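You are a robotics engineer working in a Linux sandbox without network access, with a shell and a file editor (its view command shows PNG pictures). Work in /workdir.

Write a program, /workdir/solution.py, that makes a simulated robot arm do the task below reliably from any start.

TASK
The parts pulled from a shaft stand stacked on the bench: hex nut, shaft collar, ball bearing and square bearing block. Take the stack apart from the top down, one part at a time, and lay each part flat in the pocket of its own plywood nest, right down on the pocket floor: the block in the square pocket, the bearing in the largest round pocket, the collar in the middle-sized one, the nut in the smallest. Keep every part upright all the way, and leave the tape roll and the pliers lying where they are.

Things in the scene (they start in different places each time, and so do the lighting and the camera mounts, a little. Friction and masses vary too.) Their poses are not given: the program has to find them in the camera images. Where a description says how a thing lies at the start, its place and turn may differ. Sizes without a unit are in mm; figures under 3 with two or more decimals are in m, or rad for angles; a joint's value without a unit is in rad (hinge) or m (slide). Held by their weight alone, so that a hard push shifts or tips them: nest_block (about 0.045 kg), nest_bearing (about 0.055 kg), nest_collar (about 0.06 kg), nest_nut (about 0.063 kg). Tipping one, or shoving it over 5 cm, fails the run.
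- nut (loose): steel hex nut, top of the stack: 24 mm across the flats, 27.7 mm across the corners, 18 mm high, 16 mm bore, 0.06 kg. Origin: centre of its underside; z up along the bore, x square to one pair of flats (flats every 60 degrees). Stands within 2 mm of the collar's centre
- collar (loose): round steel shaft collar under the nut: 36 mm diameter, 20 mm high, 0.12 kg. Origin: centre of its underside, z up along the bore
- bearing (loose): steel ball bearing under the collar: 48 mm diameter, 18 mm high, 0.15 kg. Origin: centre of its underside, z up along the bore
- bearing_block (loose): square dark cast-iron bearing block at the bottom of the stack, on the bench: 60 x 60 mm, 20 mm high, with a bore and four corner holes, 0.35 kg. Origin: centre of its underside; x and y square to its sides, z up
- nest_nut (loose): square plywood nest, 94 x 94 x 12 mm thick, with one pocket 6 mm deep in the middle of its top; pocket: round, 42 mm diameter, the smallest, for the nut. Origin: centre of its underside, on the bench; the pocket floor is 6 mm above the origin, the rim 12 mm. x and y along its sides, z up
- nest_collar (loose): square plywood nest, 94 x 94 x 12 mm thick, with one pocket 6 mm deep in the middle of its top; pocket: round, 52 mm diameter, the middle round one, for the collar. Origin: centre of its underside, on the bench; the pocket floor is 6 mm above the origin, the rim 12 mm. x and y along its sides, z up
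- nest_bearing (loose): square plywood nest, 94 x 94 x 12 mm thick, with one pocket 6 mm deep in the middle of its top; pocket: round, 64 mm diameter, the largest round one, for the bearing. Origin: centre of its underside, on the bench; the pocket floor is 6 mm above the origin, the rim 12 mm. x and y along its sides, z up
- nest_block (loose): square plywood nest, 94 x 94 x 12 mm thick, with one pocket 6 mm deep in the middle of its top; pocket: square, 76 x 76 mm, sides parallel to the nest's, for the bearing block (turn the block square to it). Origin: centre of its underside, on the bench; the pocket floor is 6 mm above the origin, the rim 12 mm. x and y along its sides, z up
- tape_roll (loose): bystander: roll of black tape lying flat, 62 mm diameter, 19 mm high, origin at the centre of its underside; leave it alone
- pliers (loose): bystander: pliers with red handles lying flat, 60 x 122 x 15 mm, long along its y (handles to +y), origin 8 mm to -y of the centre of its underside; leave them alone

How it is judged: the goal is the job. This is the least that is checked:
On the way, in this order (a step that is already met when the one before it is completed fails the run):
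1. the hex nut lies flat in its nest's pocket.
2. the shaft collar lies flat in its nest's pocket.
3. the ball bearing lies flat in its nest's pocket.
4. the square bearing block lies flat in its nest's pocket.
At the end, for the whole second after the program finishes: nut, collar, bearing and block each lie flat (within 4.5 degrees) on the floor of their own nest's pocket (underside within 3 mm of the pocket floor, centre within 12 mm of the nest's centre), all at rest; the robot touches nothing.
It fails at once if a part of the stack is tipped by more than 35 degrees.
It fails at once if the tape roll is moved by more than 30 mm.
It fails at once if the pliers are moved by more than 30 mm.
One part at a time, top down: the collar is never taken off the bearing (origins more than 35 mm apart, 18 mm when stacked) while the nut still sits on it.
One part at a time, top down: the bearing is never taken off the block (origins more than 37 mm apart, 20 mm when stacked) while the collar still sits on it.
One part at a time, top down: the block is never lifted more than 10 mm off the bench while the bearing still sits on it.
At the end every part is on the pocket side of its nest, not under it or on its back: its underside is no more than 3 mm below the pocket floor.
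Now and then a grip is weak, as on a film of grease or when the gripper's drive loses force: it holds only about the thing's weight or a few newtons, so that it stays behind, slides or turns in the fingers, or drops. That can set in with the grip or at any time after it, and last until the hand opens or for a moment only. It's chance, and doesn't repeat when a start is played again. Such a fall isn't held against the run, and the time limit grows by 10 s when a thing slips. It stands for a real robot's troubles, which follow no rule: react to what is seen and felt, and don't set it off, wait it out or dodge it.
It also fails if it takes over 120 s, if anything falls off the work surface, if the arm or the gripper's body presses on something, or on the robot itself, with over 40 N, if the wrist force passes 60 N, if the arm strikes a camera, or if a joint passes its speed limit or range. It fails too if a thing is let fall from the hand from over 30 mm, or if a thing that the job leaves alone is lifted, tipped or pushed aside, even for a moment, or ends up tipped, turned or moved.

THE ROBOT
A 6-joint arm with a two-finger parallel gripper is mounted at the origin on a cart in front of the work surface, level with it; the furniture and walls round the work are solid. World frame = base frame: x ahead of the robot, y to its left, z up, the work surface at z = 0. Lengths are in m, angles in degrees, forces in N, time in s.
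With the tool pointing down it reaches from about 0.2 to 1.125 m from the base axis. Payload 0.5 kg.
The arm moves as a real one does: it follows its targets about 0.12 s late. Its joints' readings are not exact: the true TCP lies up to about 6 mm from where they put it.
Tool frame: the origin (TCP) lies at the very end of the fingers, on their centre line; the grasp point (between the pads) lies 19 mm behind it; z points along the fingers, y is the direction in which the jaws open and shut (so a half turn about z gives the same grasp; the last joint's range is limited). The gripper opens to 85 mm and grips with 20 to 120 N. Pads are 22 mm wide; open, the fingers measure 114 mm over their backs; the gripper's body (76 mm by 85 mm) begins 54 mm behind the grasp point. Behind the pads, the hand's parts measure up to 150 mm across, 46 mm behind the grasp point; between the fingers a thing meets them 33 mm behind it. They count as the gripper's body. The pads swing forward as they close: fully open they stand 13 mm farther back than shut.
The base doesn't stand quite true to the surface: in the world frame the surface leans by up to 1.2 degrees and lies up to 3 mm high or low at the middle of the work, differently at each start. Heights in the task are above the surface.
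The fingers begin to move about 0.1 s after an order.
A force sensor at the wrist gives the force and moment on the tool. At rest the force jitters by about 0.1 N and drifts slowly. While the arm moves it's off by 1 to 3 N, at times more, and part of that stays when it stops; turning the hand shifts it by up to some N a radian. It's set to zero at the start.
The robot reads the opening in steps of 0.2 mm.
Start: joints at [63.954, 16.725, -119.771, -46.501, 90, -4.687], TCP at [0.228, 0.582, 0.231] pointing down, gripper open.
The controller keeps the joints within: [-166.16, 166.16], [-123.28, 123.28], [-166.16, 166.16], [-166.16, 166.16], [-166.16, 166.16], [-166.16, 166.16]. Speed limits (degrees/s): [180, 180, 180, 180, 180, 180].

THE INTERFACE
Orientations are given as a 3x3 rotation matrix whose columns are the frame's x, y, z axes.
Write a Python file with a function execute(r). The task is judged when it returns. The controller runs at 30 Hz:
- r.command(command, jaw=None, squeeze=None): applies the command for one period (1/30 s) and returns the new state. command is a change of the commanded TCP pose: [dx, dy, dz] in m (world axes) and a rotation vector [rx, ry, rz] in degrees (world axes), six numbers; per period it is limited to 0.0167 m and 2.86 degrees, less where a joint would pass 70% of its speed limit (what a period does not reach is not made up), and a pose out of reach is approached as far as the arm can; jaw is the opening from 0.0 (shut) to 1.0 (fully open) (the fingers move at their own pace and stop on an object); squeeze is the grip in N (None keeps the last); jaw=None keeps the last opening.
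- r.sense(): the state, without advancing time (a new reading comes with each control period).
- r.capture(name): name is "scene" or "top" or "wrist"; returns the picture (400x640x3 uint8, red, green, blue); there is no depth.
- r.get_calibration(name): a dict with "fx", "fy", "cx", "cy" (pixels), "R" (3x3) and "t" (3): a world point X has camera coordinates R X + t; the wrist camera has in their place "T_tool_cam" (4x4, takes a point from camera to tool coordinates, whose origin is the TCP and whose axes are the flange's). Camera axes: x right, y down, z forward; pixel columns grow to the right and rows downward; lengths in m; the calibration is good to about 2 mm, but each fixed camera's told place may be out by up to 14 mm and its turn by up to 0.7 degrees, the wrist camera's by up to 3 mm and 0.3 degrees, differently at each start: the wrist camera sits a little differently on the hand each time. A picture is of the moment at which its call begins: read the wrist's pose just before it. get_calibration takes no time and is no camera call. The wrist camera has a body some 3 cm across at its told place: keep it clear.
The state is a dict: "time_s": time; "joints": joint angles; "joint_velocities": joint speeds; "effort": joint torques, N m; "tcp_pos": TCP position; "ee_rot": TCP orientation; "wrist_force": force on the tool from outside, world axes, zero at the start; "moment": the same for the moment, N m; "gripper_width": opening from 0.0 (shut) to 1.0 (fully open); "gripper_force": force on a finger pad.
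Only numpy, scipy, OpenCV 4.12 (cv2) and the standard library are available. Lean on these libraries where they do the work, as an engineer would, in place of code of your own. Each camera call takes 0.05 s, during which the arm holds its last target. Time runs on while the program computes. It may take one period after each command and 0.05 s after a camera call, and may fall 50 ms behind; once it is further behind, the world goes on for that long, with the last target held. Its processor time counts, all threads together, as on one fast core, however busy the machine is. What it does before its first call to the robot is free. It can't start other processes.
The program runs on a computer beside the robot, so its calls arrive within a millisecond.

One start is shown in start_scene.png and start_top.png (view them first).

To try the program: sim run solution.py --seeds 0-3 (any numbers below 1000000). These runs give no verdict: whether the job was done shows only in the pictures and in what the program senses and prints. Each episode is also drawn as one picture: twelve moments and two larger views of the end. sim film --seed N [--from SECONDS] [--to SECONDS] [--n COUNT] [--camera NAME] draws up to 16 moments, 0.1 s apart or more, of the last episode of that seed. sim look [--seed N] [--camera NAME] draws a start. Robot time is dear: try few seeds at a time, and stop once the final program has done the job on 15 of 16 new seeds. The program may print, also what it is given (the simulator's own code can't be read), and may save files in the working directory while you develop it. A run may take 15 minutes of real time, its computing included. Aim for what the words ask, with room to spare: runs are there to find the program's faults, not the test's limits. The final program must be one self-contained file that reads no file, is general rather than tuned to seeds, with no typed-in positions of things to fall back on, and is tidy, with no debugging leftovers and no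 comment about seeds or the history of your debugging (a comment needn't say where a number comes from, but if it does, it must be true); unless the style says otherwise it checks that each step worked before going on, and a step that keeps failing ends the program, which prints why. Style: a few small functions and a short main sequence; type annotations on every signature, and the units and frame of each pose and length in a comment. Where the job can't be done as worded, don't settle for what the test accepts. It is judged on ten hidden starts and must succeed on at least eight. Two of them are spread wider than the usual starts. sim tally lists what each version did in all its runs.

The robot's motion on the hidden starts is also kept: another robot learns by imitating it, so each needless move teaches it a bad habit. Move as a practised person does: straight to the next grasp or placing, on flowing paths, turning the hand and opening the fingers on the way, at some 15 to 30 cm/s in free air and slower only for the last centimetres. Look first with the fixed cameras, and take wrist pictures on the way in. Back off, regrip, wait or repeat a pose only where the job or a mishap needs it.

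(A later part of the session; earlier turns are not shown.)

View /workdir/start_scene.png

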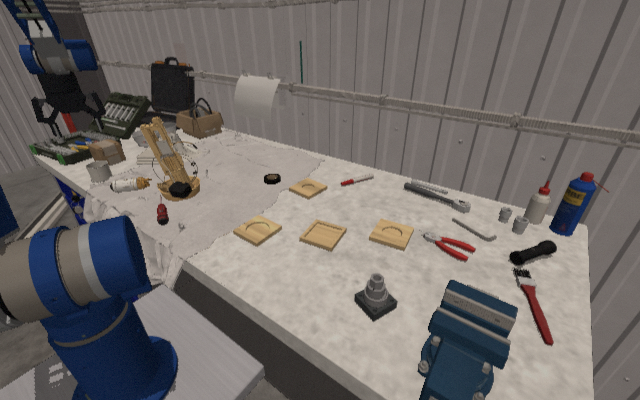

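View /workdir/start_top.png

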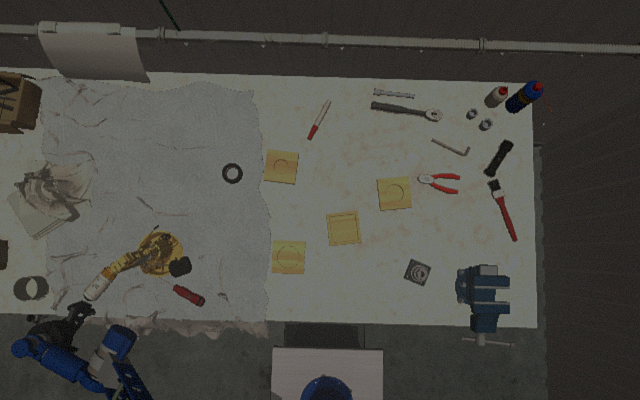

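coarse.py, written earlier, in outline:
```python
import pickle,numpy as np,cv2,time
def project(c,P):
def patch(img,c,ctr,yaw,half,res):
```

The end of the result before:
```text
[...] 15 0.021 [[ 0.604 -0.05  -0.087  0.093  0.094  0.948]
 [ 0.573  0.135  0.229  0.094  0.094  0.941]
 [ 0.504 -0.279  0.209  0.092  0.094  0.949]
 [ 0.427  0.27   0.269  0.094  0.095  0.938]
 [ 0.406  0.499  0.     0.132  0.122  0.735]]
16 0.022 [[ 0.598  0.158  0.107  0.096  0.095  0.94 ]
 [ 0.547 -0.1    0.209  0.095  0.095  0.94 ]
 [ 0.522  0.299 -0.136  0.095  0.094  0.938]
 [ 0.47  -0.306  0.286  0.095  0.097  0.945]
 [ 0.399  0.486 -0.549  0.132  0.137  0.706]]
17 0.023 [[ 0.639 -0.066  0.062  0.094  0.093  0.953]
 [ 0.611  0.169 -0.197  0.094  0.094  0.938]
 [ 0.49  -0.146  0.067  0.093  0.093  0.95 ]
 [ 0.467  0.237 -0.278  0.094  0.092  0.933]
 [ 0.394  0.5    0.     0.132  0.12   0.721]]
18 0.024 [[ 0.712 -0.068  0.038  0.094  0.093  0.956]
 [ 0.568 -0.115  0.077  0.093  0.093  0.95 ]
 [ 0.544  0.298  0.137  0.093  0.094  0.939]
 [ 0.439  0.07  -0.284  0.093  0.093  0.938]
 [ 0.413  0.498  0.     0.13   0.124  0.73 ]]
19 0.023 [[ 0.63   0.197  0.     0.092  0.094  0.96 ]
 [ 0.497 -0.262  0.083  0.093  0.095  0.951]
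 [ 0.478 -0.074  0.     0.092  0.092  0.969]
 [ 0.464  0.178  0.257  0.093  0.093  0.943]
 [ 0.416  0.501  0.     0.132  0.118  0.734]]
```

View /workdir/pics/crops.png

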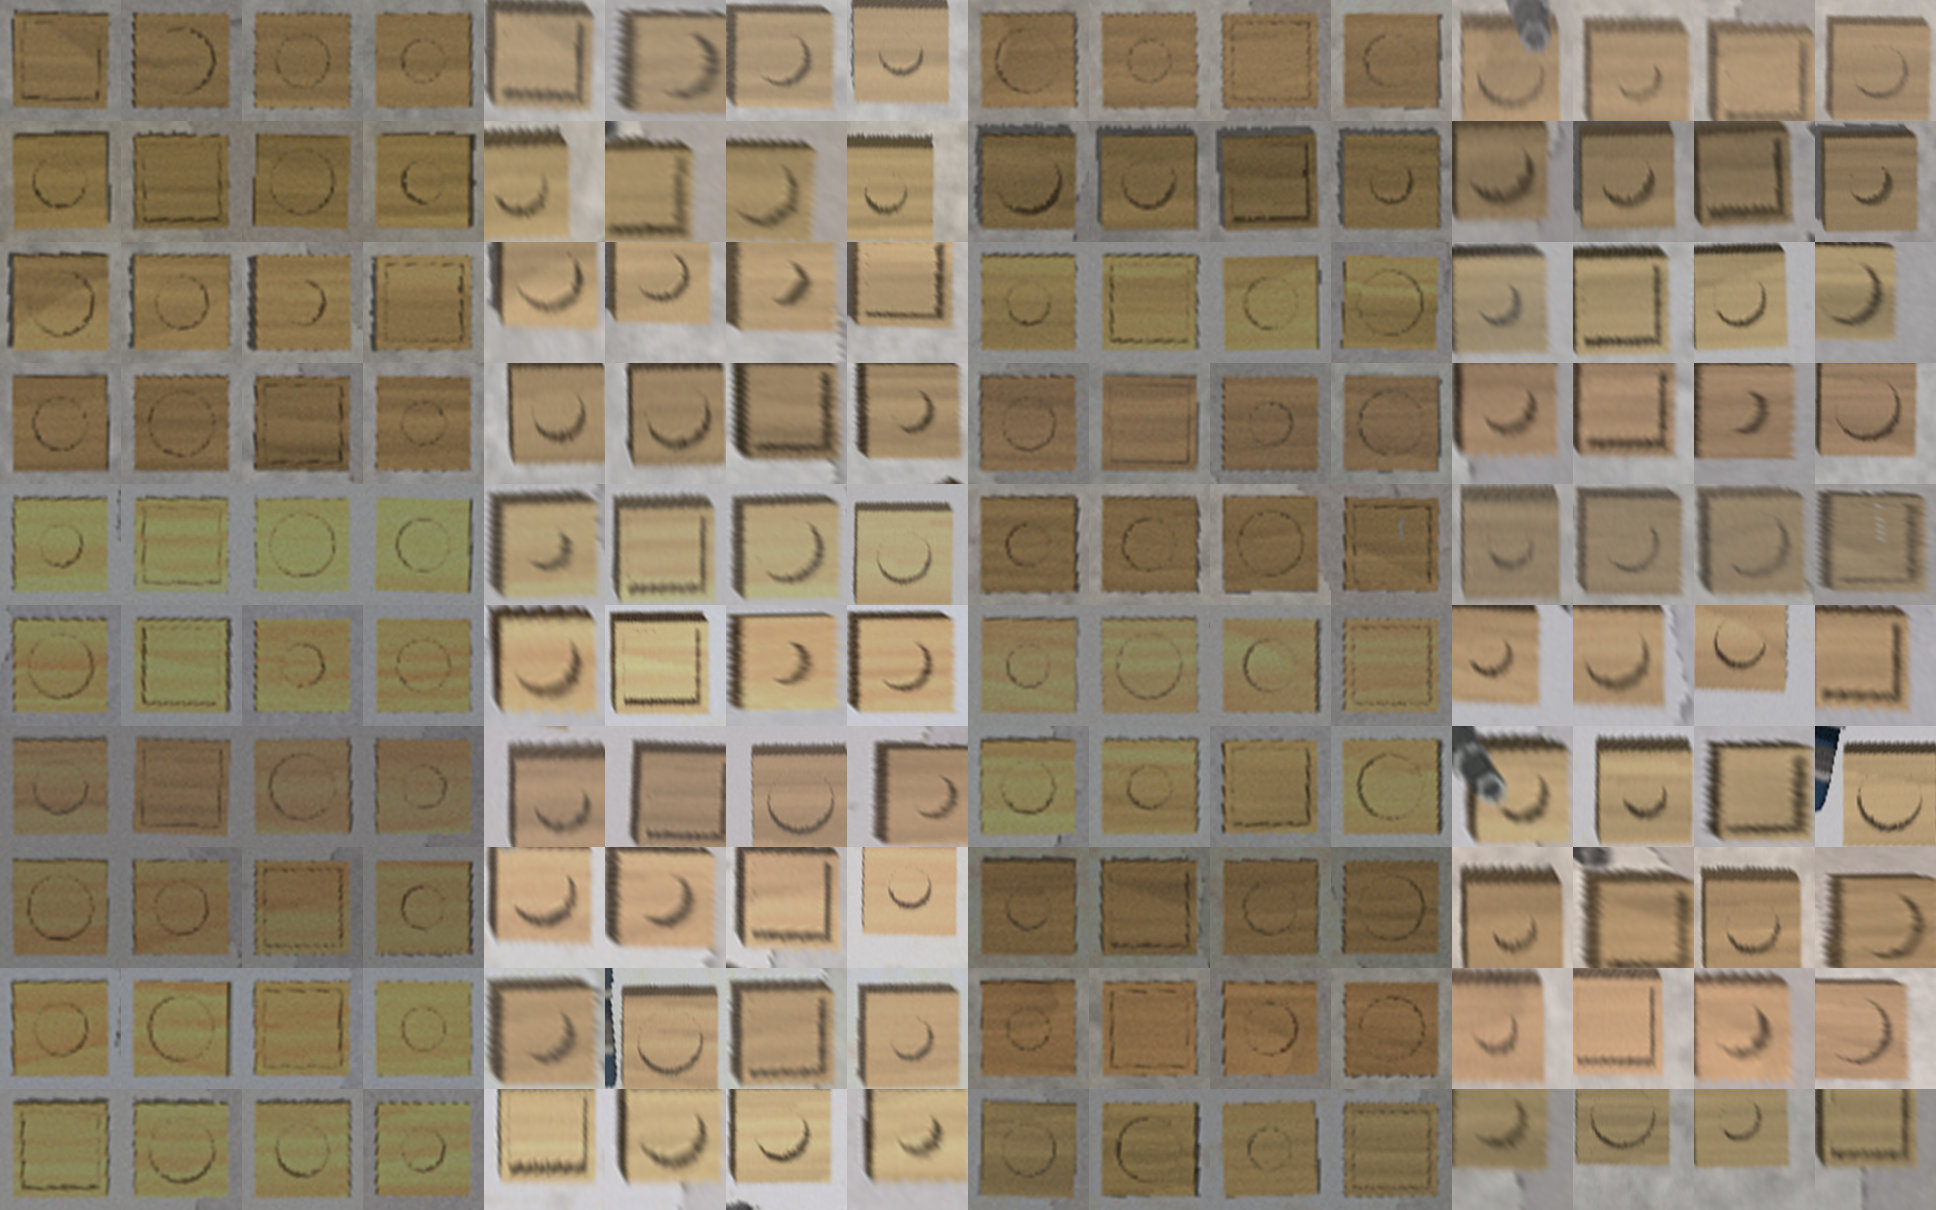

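```bash
cd /workdir; cat > v1.py <<'E'
import pickle,numpy as np,cv2
from coarse import project
d=pickle.load(open('data/s10.pkl','rb'))
a=cv2.resize(d['scene'][80:230,80:230],None,fx=5,fy=5,interpolation=cv2.INTER_CUBIC)
b=cv2.resize(d['top'][190:340,60:210],None,fx=5,fy=5,interpolation=cv2.INTER_CUBIC)
w=[cv2.resize((255*(pickle.load(open(f'data/s{s}.pkl','rb'))['wrist'][250:400,130:580]/255)**.6).astype('u1'),(750,250),interpolation=cv2.INTER_CUBIC) for s in range(6)]
cv2.imwrite('pics/v.png',np.vstack([np.hstack([a,b])]+[np.hstack(w[i:i+2]) for i in (0,2,4)])[...,::-1])
for s in range(6): print(pickle.load(open(f'data/s{s}.pkl','rb'))['cal_wrist']['T_tool_cam'].round(5).ravel()[:12])
E
python3 v1.py
```

View /workdir/pics/v.png

```text
[-1.8000e-04 -9.4725e-01 -3.2050e-01  8.1300e-02  1.0000e+00 -3.5000e-04
  4.7000e-04 -1.1250e-02 -5.6000e-04 -3.2050e-01  9.4725e-01 -1.4275e-01]
[-1.8000e-04 -9.4725e-01 -3.2050e-01  8.1300e-02  1.0000e+00 -3.5000e-04
  4.7000e-04 -1.1250e-02 -5.6000e-04 -3.2050e-01  9.4725e-01 -1.4275e-01]
[-1.8000e-04 -9.4725e-01 -3.2050e-01  8.1300e-02  1.0000e+00 -3.5000e-04
  4.7000e-04 -1.1250e-02 -5.6000e-04 -3.2050e-01  9.4725e-01 -1.4275e-01]
[-1.8000e-04 -9.4725e-01 -3.2050e-01  8.1300e-02  1.0000e+00 -3.5000e-04
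  4.7000e-04 -1.1250e-02 -5.6000e-04 -3.2050e-01  9.4725e-01 -1.4275e-01]
[-1.8000e-04 -9.4725e-01 -3.2050e-01  8.1300e-02  1.0000e+00 -3.5000e-04
  4.7000e-04 -1.1250e-02 -5.6000e-04 -3.2050e-01  9.4725e-01 -1.4275e-01]
[-1.8000e-04 -9.4725e-01 -3.2050e-01  8.1300e-02  1.0000e+00 -3.5000e-04
  4.7000e-04 -1.1250e-02 -5.6000e-04 -3.2050e-01  9.4725e-01 -1.4275e-01]
```

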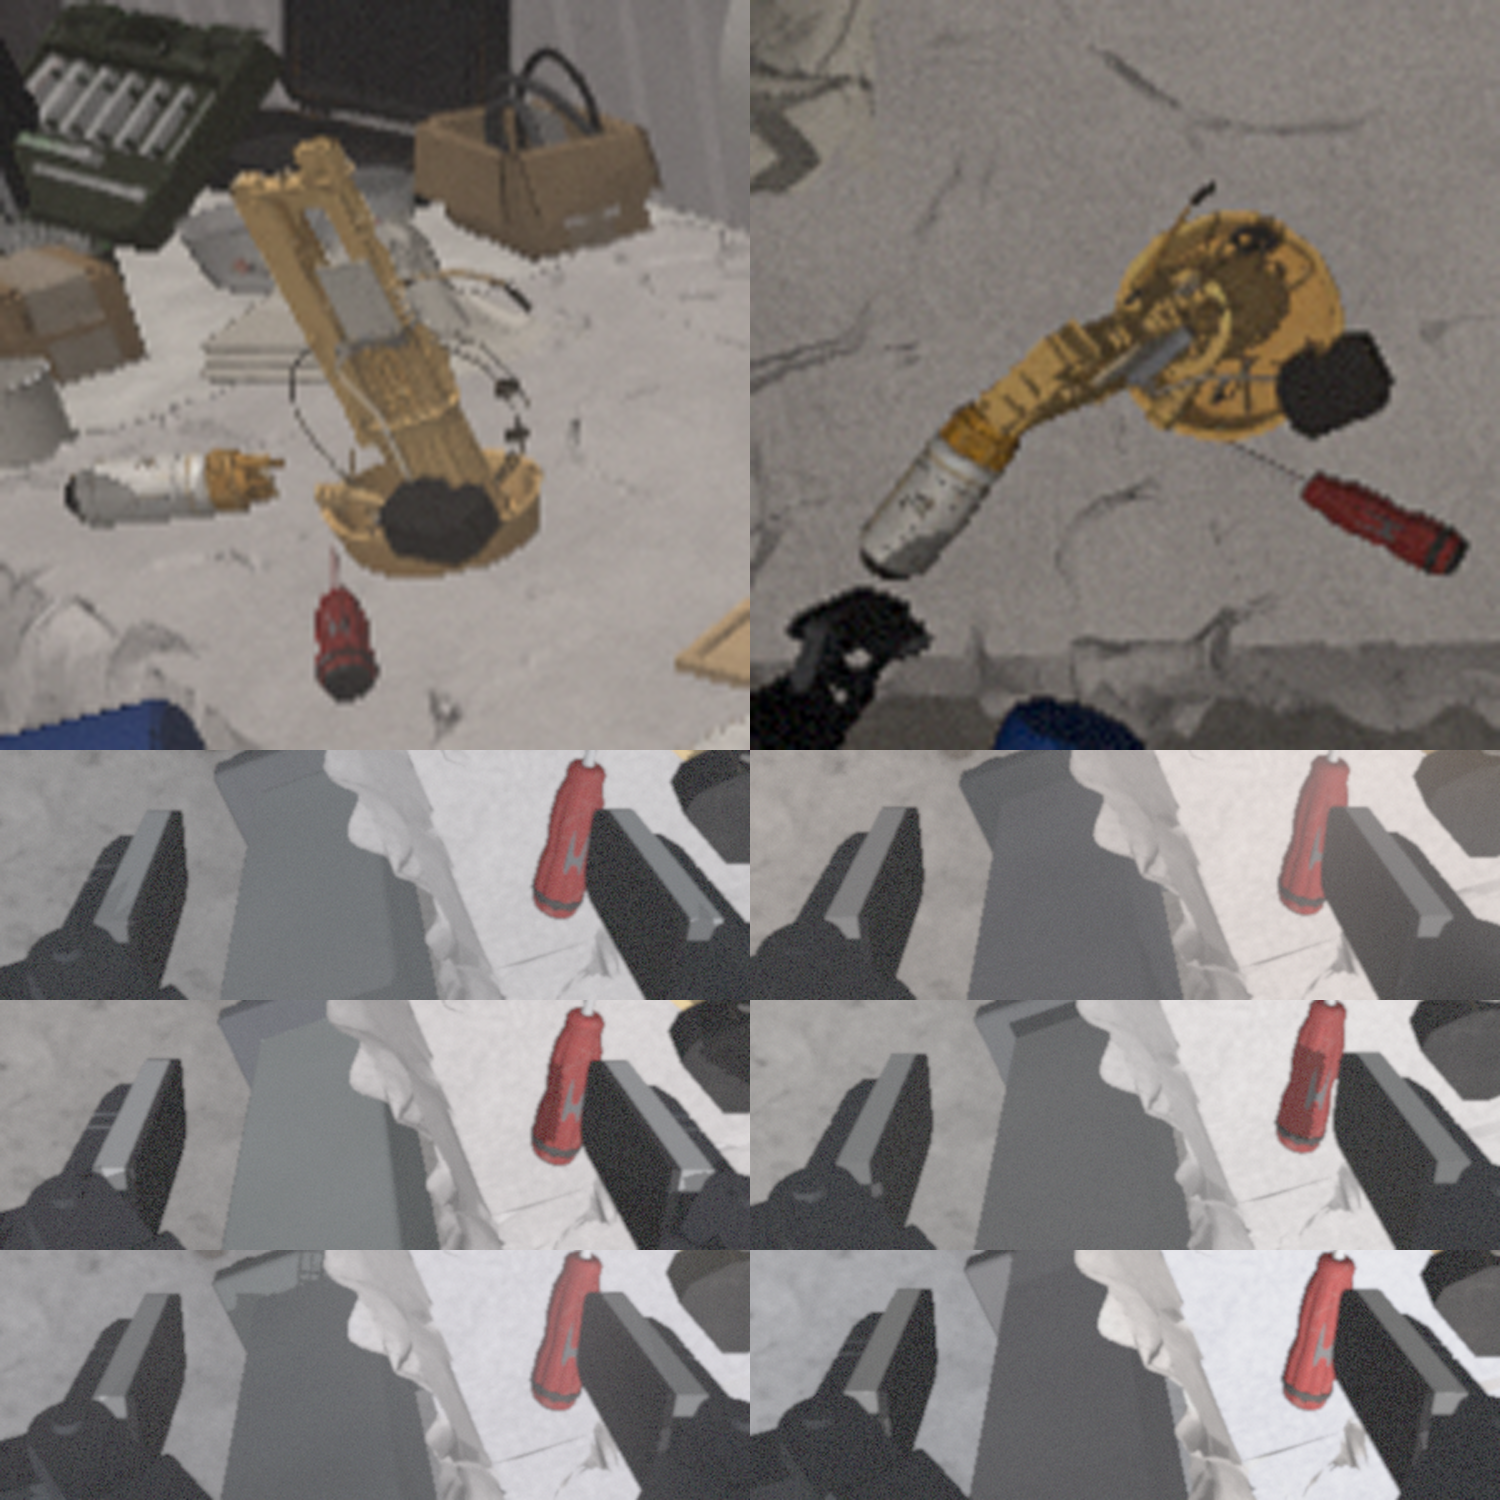

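```bash
cd /workdir; cat > v2.py <<'E'
import pickle,numpy as np,cv2,time
from coarse import *
from scipy.optimize import least_squares, linear_sum_assignment
d=pickle.load(open('data/s10.pkl','rb'))
r=least_squares(lambda p:np.r_[project(d['cal_scene'],p)-(138,113),project(d['cal_top'],p)-(112,270)],[.4,.5,.1]);print('tip',r.x,r.fun)
def square(side,n,frac=0.9):
    t=np.linspace(-frac,frac,n)*side/2
    N=np.repeat([[1,0],[0,1],[-1,0],[0,-1]],n,0).astype(float)
    return N*side/2+np.c_[-N[:,1],N[:,0]]*np.tile(t,4)[:,None],N
def circle(dia,n):
    a=(np.arange(n)+.5)*2*np.pi/n;N=np.c_[np.cos(a),np.sin(a)];return N*dia/2,N
def stack(img,c):
    res=0.003;ctr=(0.55,0,0.02);half=0.51
    g=np.log(patch(img,c,ctr,0,half,res).max(2).astype('f4')+5)
    best=np.full(g.shape,-9,'f4');by=np.zeros(g.shape)
    g=cv2.GaussianBlur(g,(0,0),0.7)
    pad=20;G=cv2.copyMakeBorder(g,pad,pad,pad,pad,cv2.BORDER_REPLICATE);n=g.shape[0]
    P,N=square(0.06,2,0.68)
    for yaw in np.radians(np.arange(-45,45,7.5)):
        R=np.array([[np.cos(yaw),-np.sin(yaw)],[np.sin(yaw),np.cos(yaw)]])
        sh=lambda p:(lambda i,j:G[i:i+n,j:j+n])(*(np.round(R@p/res).astype(int)+pad))
        D=np.stack([np.minimum(sh(p+0.007*m)-sh(p-0.004*m),0.4) for p,m in zip(P,N)])
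        s=D.mean(0)+D.min(0)
        by[s>best]=yaw;best=np.maximum(best,s)
    out=[]
    for k in range(3):
        i,j=np.unravel_index(best.argmax(),best.shape);out.append((ctr[0]-half+i*res,-half+j*res,by[i,j],best[i,j],g[i-5:i+6,j-5:j+6].mean()-np.median(g)));best[max(0,i-15):i+15,max(0,j-15):j+15]=-9
    return np.array(out)
np.set_printoptions(precision=3,suppress=True,linewidth=200)
for s in range(20):
    d=pickle.load(open(f'data/s{s}.pkl','rb'))
    t=time.time();o=stack(d['top'],d['cal_top']);print(s,round(time.time()-t,3),o.ravel())
    N=[n for n in nests(d['top'],d['cal_top']) if n[5]>0.88]
    S=[]
    for n in N:
        g=np.log(patch(d['top'],d['cal_top'],(n[0],n[1],0.012),n[2],0.05,0.001)[...,:2].sum(2).astype('f4'))
        row=[]
        for P,M in [circle(.042,48),circle(.052,48),circle(.064,48),square(.076,12)]:
            K=np.zeros((95,95),'f4')
            for o,w in((-0.0005,-1),(-.004,.5),(.003,.5)):
                ij=np.round((P+o*M)/.001).astype(int)+47;np.add.at(K,(ij[:,0],ij[:,1]),w/48)
            row.append(cv2.matchTemplate(g,K,cv2.TM_CCORR).max())
        S.append(row)
    S=np.array(S);a,b=linear_sum_assignment(-S)
    print('   ',b,S[a,b],'next',np.sort(S,1)[:,-2],(S.argmax(1)==b).all())
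E
python3 v2.py
```

```text
tip [0.38487379 0.51173012 0.26777357] [-3.45880481  0.10185988  1.4593485  -2.87056907]
0 0.043 [ 0.643  0.081  0.654  0.8   -0.453  0.253 -0.444 -0.785  0.487 -0.932  0.328 -0.387  0.262  0.435 -0.967]
    [3 2 1 0] [0.125 0.158 0.107 0.132] next [0.006 0.005 0.007 0.024] True
1 0.031 [ 0.49   0.114  0.262  0.8   -0.545  0.241 -0.429 -0.785  0.591 -1.047  0.319 -0.369  0.262  0.521 -1.138]
    [1 3 2 0] [0.185 0.175 0.148 0.204] next [0.042 0.008 0.013 0.046] True
2 0.032 [ 0.568  0.33   0.524  0.8   -0.762  0.259 -0.441 -0.785  0.566 -1.002  0.367 -0.384 -0.262  0.469 -1.044]
    [2 1 0 3] [0.177 0.177 0.172 0.154] next [0.01  0.009 0.078 0.006] True
3 0.033 [ 0.382 -0.198  0.393  0.8   -0.31   0.331 -0.399  0.131  0.497 -0.978  0.19   0.12  -0.785  0.49  -0.724]
    [1 2 3 0] [0.151 0.133 0.163 0.115] next [0.026 0.013 0.01  0.027] True
4 0.032 [ 0.553  0.231 -0.131  0.8   -0.343  0.178 -0.06  -0.654  0.495 -1.5    0.313 -0.378  0.262  0.442 -1.012]
    [0 3 2 1] [0.156 0.129 0.132 0.14 ] next [0.068 0.005 0.004 0.011] True
5 0.033 [ 0.595 -0.027  0.262  0.8   -0.304  0.19  -0.036 -0.785  0.52  -1.784  0.322 -0.381  0.262  0.486 -1.122]
    [2 3 0 1] [0.151 0.19  0.154 0.1  ] next [0.008 0.006 0.038 0.006] True
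6 0.031 [ 0.655 -0.081 -0.262  0.8   -0.29   0.433  0.483  0.131  0.363 -0.553  0.253 -0.456 -0.785  0.363 -0.748]
    [1 3 2 0] [0.124 0.114 0.124 0.119] next [0.02  0.012 0.014 0.043] True
7 0.032 [ 0.49  -0.084  0.393  0.8   -0.325  0.256 -0.444 -0.785  0.586 -0.931  0.334 -0.387  0.131  0.536 -1.12 ]
    [2 1 3 0] [0.185 0.149 0.161 0.2  ] next [0.009 0.016 0.008 0.063] True
8 0.033 [ 0.631 -0.081  0.262  0.8   -0.247  0.355 -0.396 -0.262  0.551 -1.129  0.193 -0.042  0.262  0.483 -1.698]
    [1 2 3 0] [0.148 0.152 0.16  0.115] next [0.025 0.008 0.006 0.028] True
9 0.03 [ 0.556 -0.075  0.     0.8   -0.452  0.448  0.483  0.524  0.539 -0.662  0.205  0.093  0.524  0.537 -1.498]
    [3 2 1 0] [0.172 0.17  0.167 0.176] next [0.004 0.005 0.045 0.049] True
10 0.029 [ 0.526 -0.093  0.131  0.8   -0.39   0.25  -0.438 -0.785  0.499 -0.862  0.325 -0.381  0.262  0.383 -0.898]
    [2 0 3 1] [0.125 0.117 0.118 0.099] next [0.013 0.015 0.007 0.013] True
11 0.029 [ 0.469  0.147 -0.524  0.8   -0.535  0.235 -0.444 -0.785  0.634 -1.075  0.172  0.084  0.524  0.46  -1.51 ]
    [2 1 3 0] [0.173 0.165 0.191 0.203] next [0.058 0.067 0.012 0.037] True
12 0.03 [ 0.442  0.108 -0.262  0.8   -0.066  0.25  -0.432 -0.785  0.52  -0.942  0.355 -0.375 -0.262  0.448 -1.197]
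    [0 3 1 2] [0.155 0.166 0.127 0.152] next [0.059 0.011 0.034 0.014] True
13 0.029 [ 0.586 -0.141 -0.785  0.8   -0.242  0.259 -0.435 -0.785  0.506 -0.844  0.205  0.084 -0.785  0.389 -1.04 ]
    [1 3 0 2] [0.146 0.112 0.136 0.116] next [0.015 0.004 0.04  0.004] True
14 0.03 [ 0.445 -0.168  0.393  0.8   -0.483  0.421  0.504 -0.393  0.532 -0.646  0.358 -0.378 -0.262  0.509 -1.159]
    [0 1 2 3] [0.17  0.147 0.136 0.164] next [0.049 0.02  0.009 0.008] True
15 0.029 [ 0.481 -0.012  0.131  0.8   -0.106  0.253 -0.435 -0.785  0.392 -0.75   0.37   0.441  0.524  0.389 -1.024]
    [0 2 1 3] [0.152 0.122 0.16  0.148] next [0.055 0.008 0.03  0.008] True
16 0.033 [ 0.514  0.057 -0.654  0.8   -0.27   0.376  0.498 -0.785  0.514 -0.519  0.322 -0.402  0.131  0.495 -1.045]
    [1 0 3 2] [0.156 0.161 0.214 0.206] next [0.014 0.065 0.005 0.01 ] True
17 0.037 [ 0.454  0.069 -0.785  0.8   -0.238  0.235 -0.432 -0.785  0.614 -0.95   0.316 -0.375  0.131  0.436 -0.869]
    [0 3 1 2] [0.13  0.156 0.118 0.148] next [0.044 0.011 0.015 0.007] True
18 0.032 [ 0.61   0.123 -0.654  0.8   -0.418  0.436  0.492  0.524  0.577 -0.78   0.259 -0.426 -0.785  0.55  -0.942]
    [0 3 1 2] [0.142 0.156 0.169 0.134] next [0.026 0.011 0.03  0.013] True
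19 0.032 [ 0.685 -0.132 -0.393  0.8   -0.479  0.268 -0.423 -0.785  0.503 -0.942  0.337 -0.381 -0.785  0.403 -1.242]
    [1 2 0 3] [0.125 0.178 0.141 0.14 ] next [0.004 0.003 0.04  0.017] True
```

```bash
cd /workdir; { sed -n '1,/^if __name__/p' coarse.py | head -n -1; sed -n '/^def square/,/^np.set_print/p' v2.py | head -n -1; cat <<'E'
import hashlib
class Arm:
    def __init__(s,r):
        s.r=r;st=r.sense();s.cmd=np.r_[st['tcp_pos'],np.arctan2(st['ee_rot'][1,0],st['ee_rot'][0,0])];s.goal=s.cmd.copy();s.str=[];s.log=[];s.pics=[]
    def go(s,goal,T,delay=0,ax=(0,1,2,3)):
        d=np.zeros(4);ax=list(ax);d[ax]=(np.array(goal)-s.goal)[ax];s.goal=s.goal+d;s.str.append([d,T,-delay])
    def step(s,**k):
        f=lambda u:(lambda u:u**3*(10-15*u+6*u*u))(min(max(u,0),1))
        d=np.zeros(4)
        for m in s.str:
            d+=m[0]*(f((m[2]+1/30)/m[1])-f(m[2]/m[1]));m[2]+=1/30
        s.str=[m for m in s.str if m[2]<m[1]];s.cmd=s.cmd+d
        st=s.r.command([*d[:3],0,0,np.degrees(d[3])],**k);s.log.append((s.cmd.copy(),st));return st
    def pic(s,tag):
        st=s.r.sense();s.pics.append((tag,st,s.r.capture('wrist')))
    def run(s,tag=None,every=10,extra=0,**k):
        i=0
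        while s.str or extra>0:
            if not s.str: extra-=1
            s.step(**k);i+=1
            if tag and i%every==0:s.pic(tag)
def execute(r):
    top=r.capture('top');c=r.get_calibration('top');a=Arm(r)
    S=stack(top,c)[0];N=[n for n in nests(top,c) if n[5]>0.88]
    a.pic('start')
    yaw=S[2]
    a.go([0,0,.32,0],.9,0,[2]);a.go([S[0],S[1],0,yaw],3,0.1,[0,1,3]);a.go([0,0,.16,0],1.6,1.7,[2]);a.run('in',12,8);a.pic('still')
    a.go([0,0,.10,0],.8,0,[2]);a.run('down',12,8);a.pic('still')
    for j in (.8,.6,.4,.2,0,1):
        a.run(None,10,12 if j<1 else 25,jaw=j);a.pic('jaw')
    for n in N[:3]:
        a.go([n[0],n[1],.1,0],1.6);a.run('nest',12,8);a.pic('neststill')
    h=hashlib.md5(top.tobytes()).hexdigest()[:6];print('ID',h)
    pickle.dump(dict(log=a.log,pics=a.pics,S=S,N=N,cal=r.get_calibration('wrist')),open(f'/workdir/data/p_{h}.pkl','wb'))
E
} > probe1.py
cat > ren.py <<'E'
import re,os,sys
t=open(sys.argv[1]).read()
for blk in re.split(r'(?m)^(?=seed \d+:)',t):
    m=re.match(r'seed (\d+):.*?ID (\w+)',blk,re.S)
    if m: os.rename(f'data/p_{m[2]}.pkl',f'data/{sys.argv[2]}{m[1]}.pkl')
E
sim run probe1.py --seeds 10-11 | tee log1.txt; python3 ren.py log1.txt p
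cat > sheet.py <<'E'
import pickle,sys,numpy as np,cv2
d=pickle.load(open(sys.argv[1],'rb'));P=d['pics'];idx=eval(sys.argv[2]) if len(sys.argv)>2 else range(len(P))
ims=[]
for i in idx:
    tag,st,im=P[i][:3];im=im.copy();cv2.putText(im,f"{i} {tag} t{st['time_s']:.1f} z{st['tcp_pos'][2]:.3f} w{st['gripper_width']*85:.1f}",(5,20),0,.6,(255,0,0),2);ims.append(im)
while len(ims)%3: ims.append(ims[0]*0)
cv2.imwrite('pics/v.png',np.vstack([np.hstack(ims[i:i+3]) for i in range(0,len(ims),3)])[...,::-1]);print(len(P))
E
python3 sheet.py data/p11.pkl "[1,3,5,6,7,8,9,11,12,14,16,21,22,23]"
```

View /workdir/pics/v.png

```text
seed 10: ran (16.29 s, 0.14 s of it while the program computed)
  peaks (forces smoothed over 0.04 s; joint_speed as a share of its limit): {'wrist_N': 2.07, 'joint_speed': 0.32}
  printed:
    ID 927cff
seed 11: ran (16.24 s, 0.09 s of it while the program computed)
  peaks (forces smoothed over 0.04 s; joint_speed as a share of its limit): {'wrist_N': 2.05, 'joint_speed': 0.23}
  printed:
    ID aaa45f
seed 10 drawn, picture: /workdir/pics/film_24_10.png
seed 11 drawn, picture: /workdir/pics/film_24_11.png
2 run
34
```

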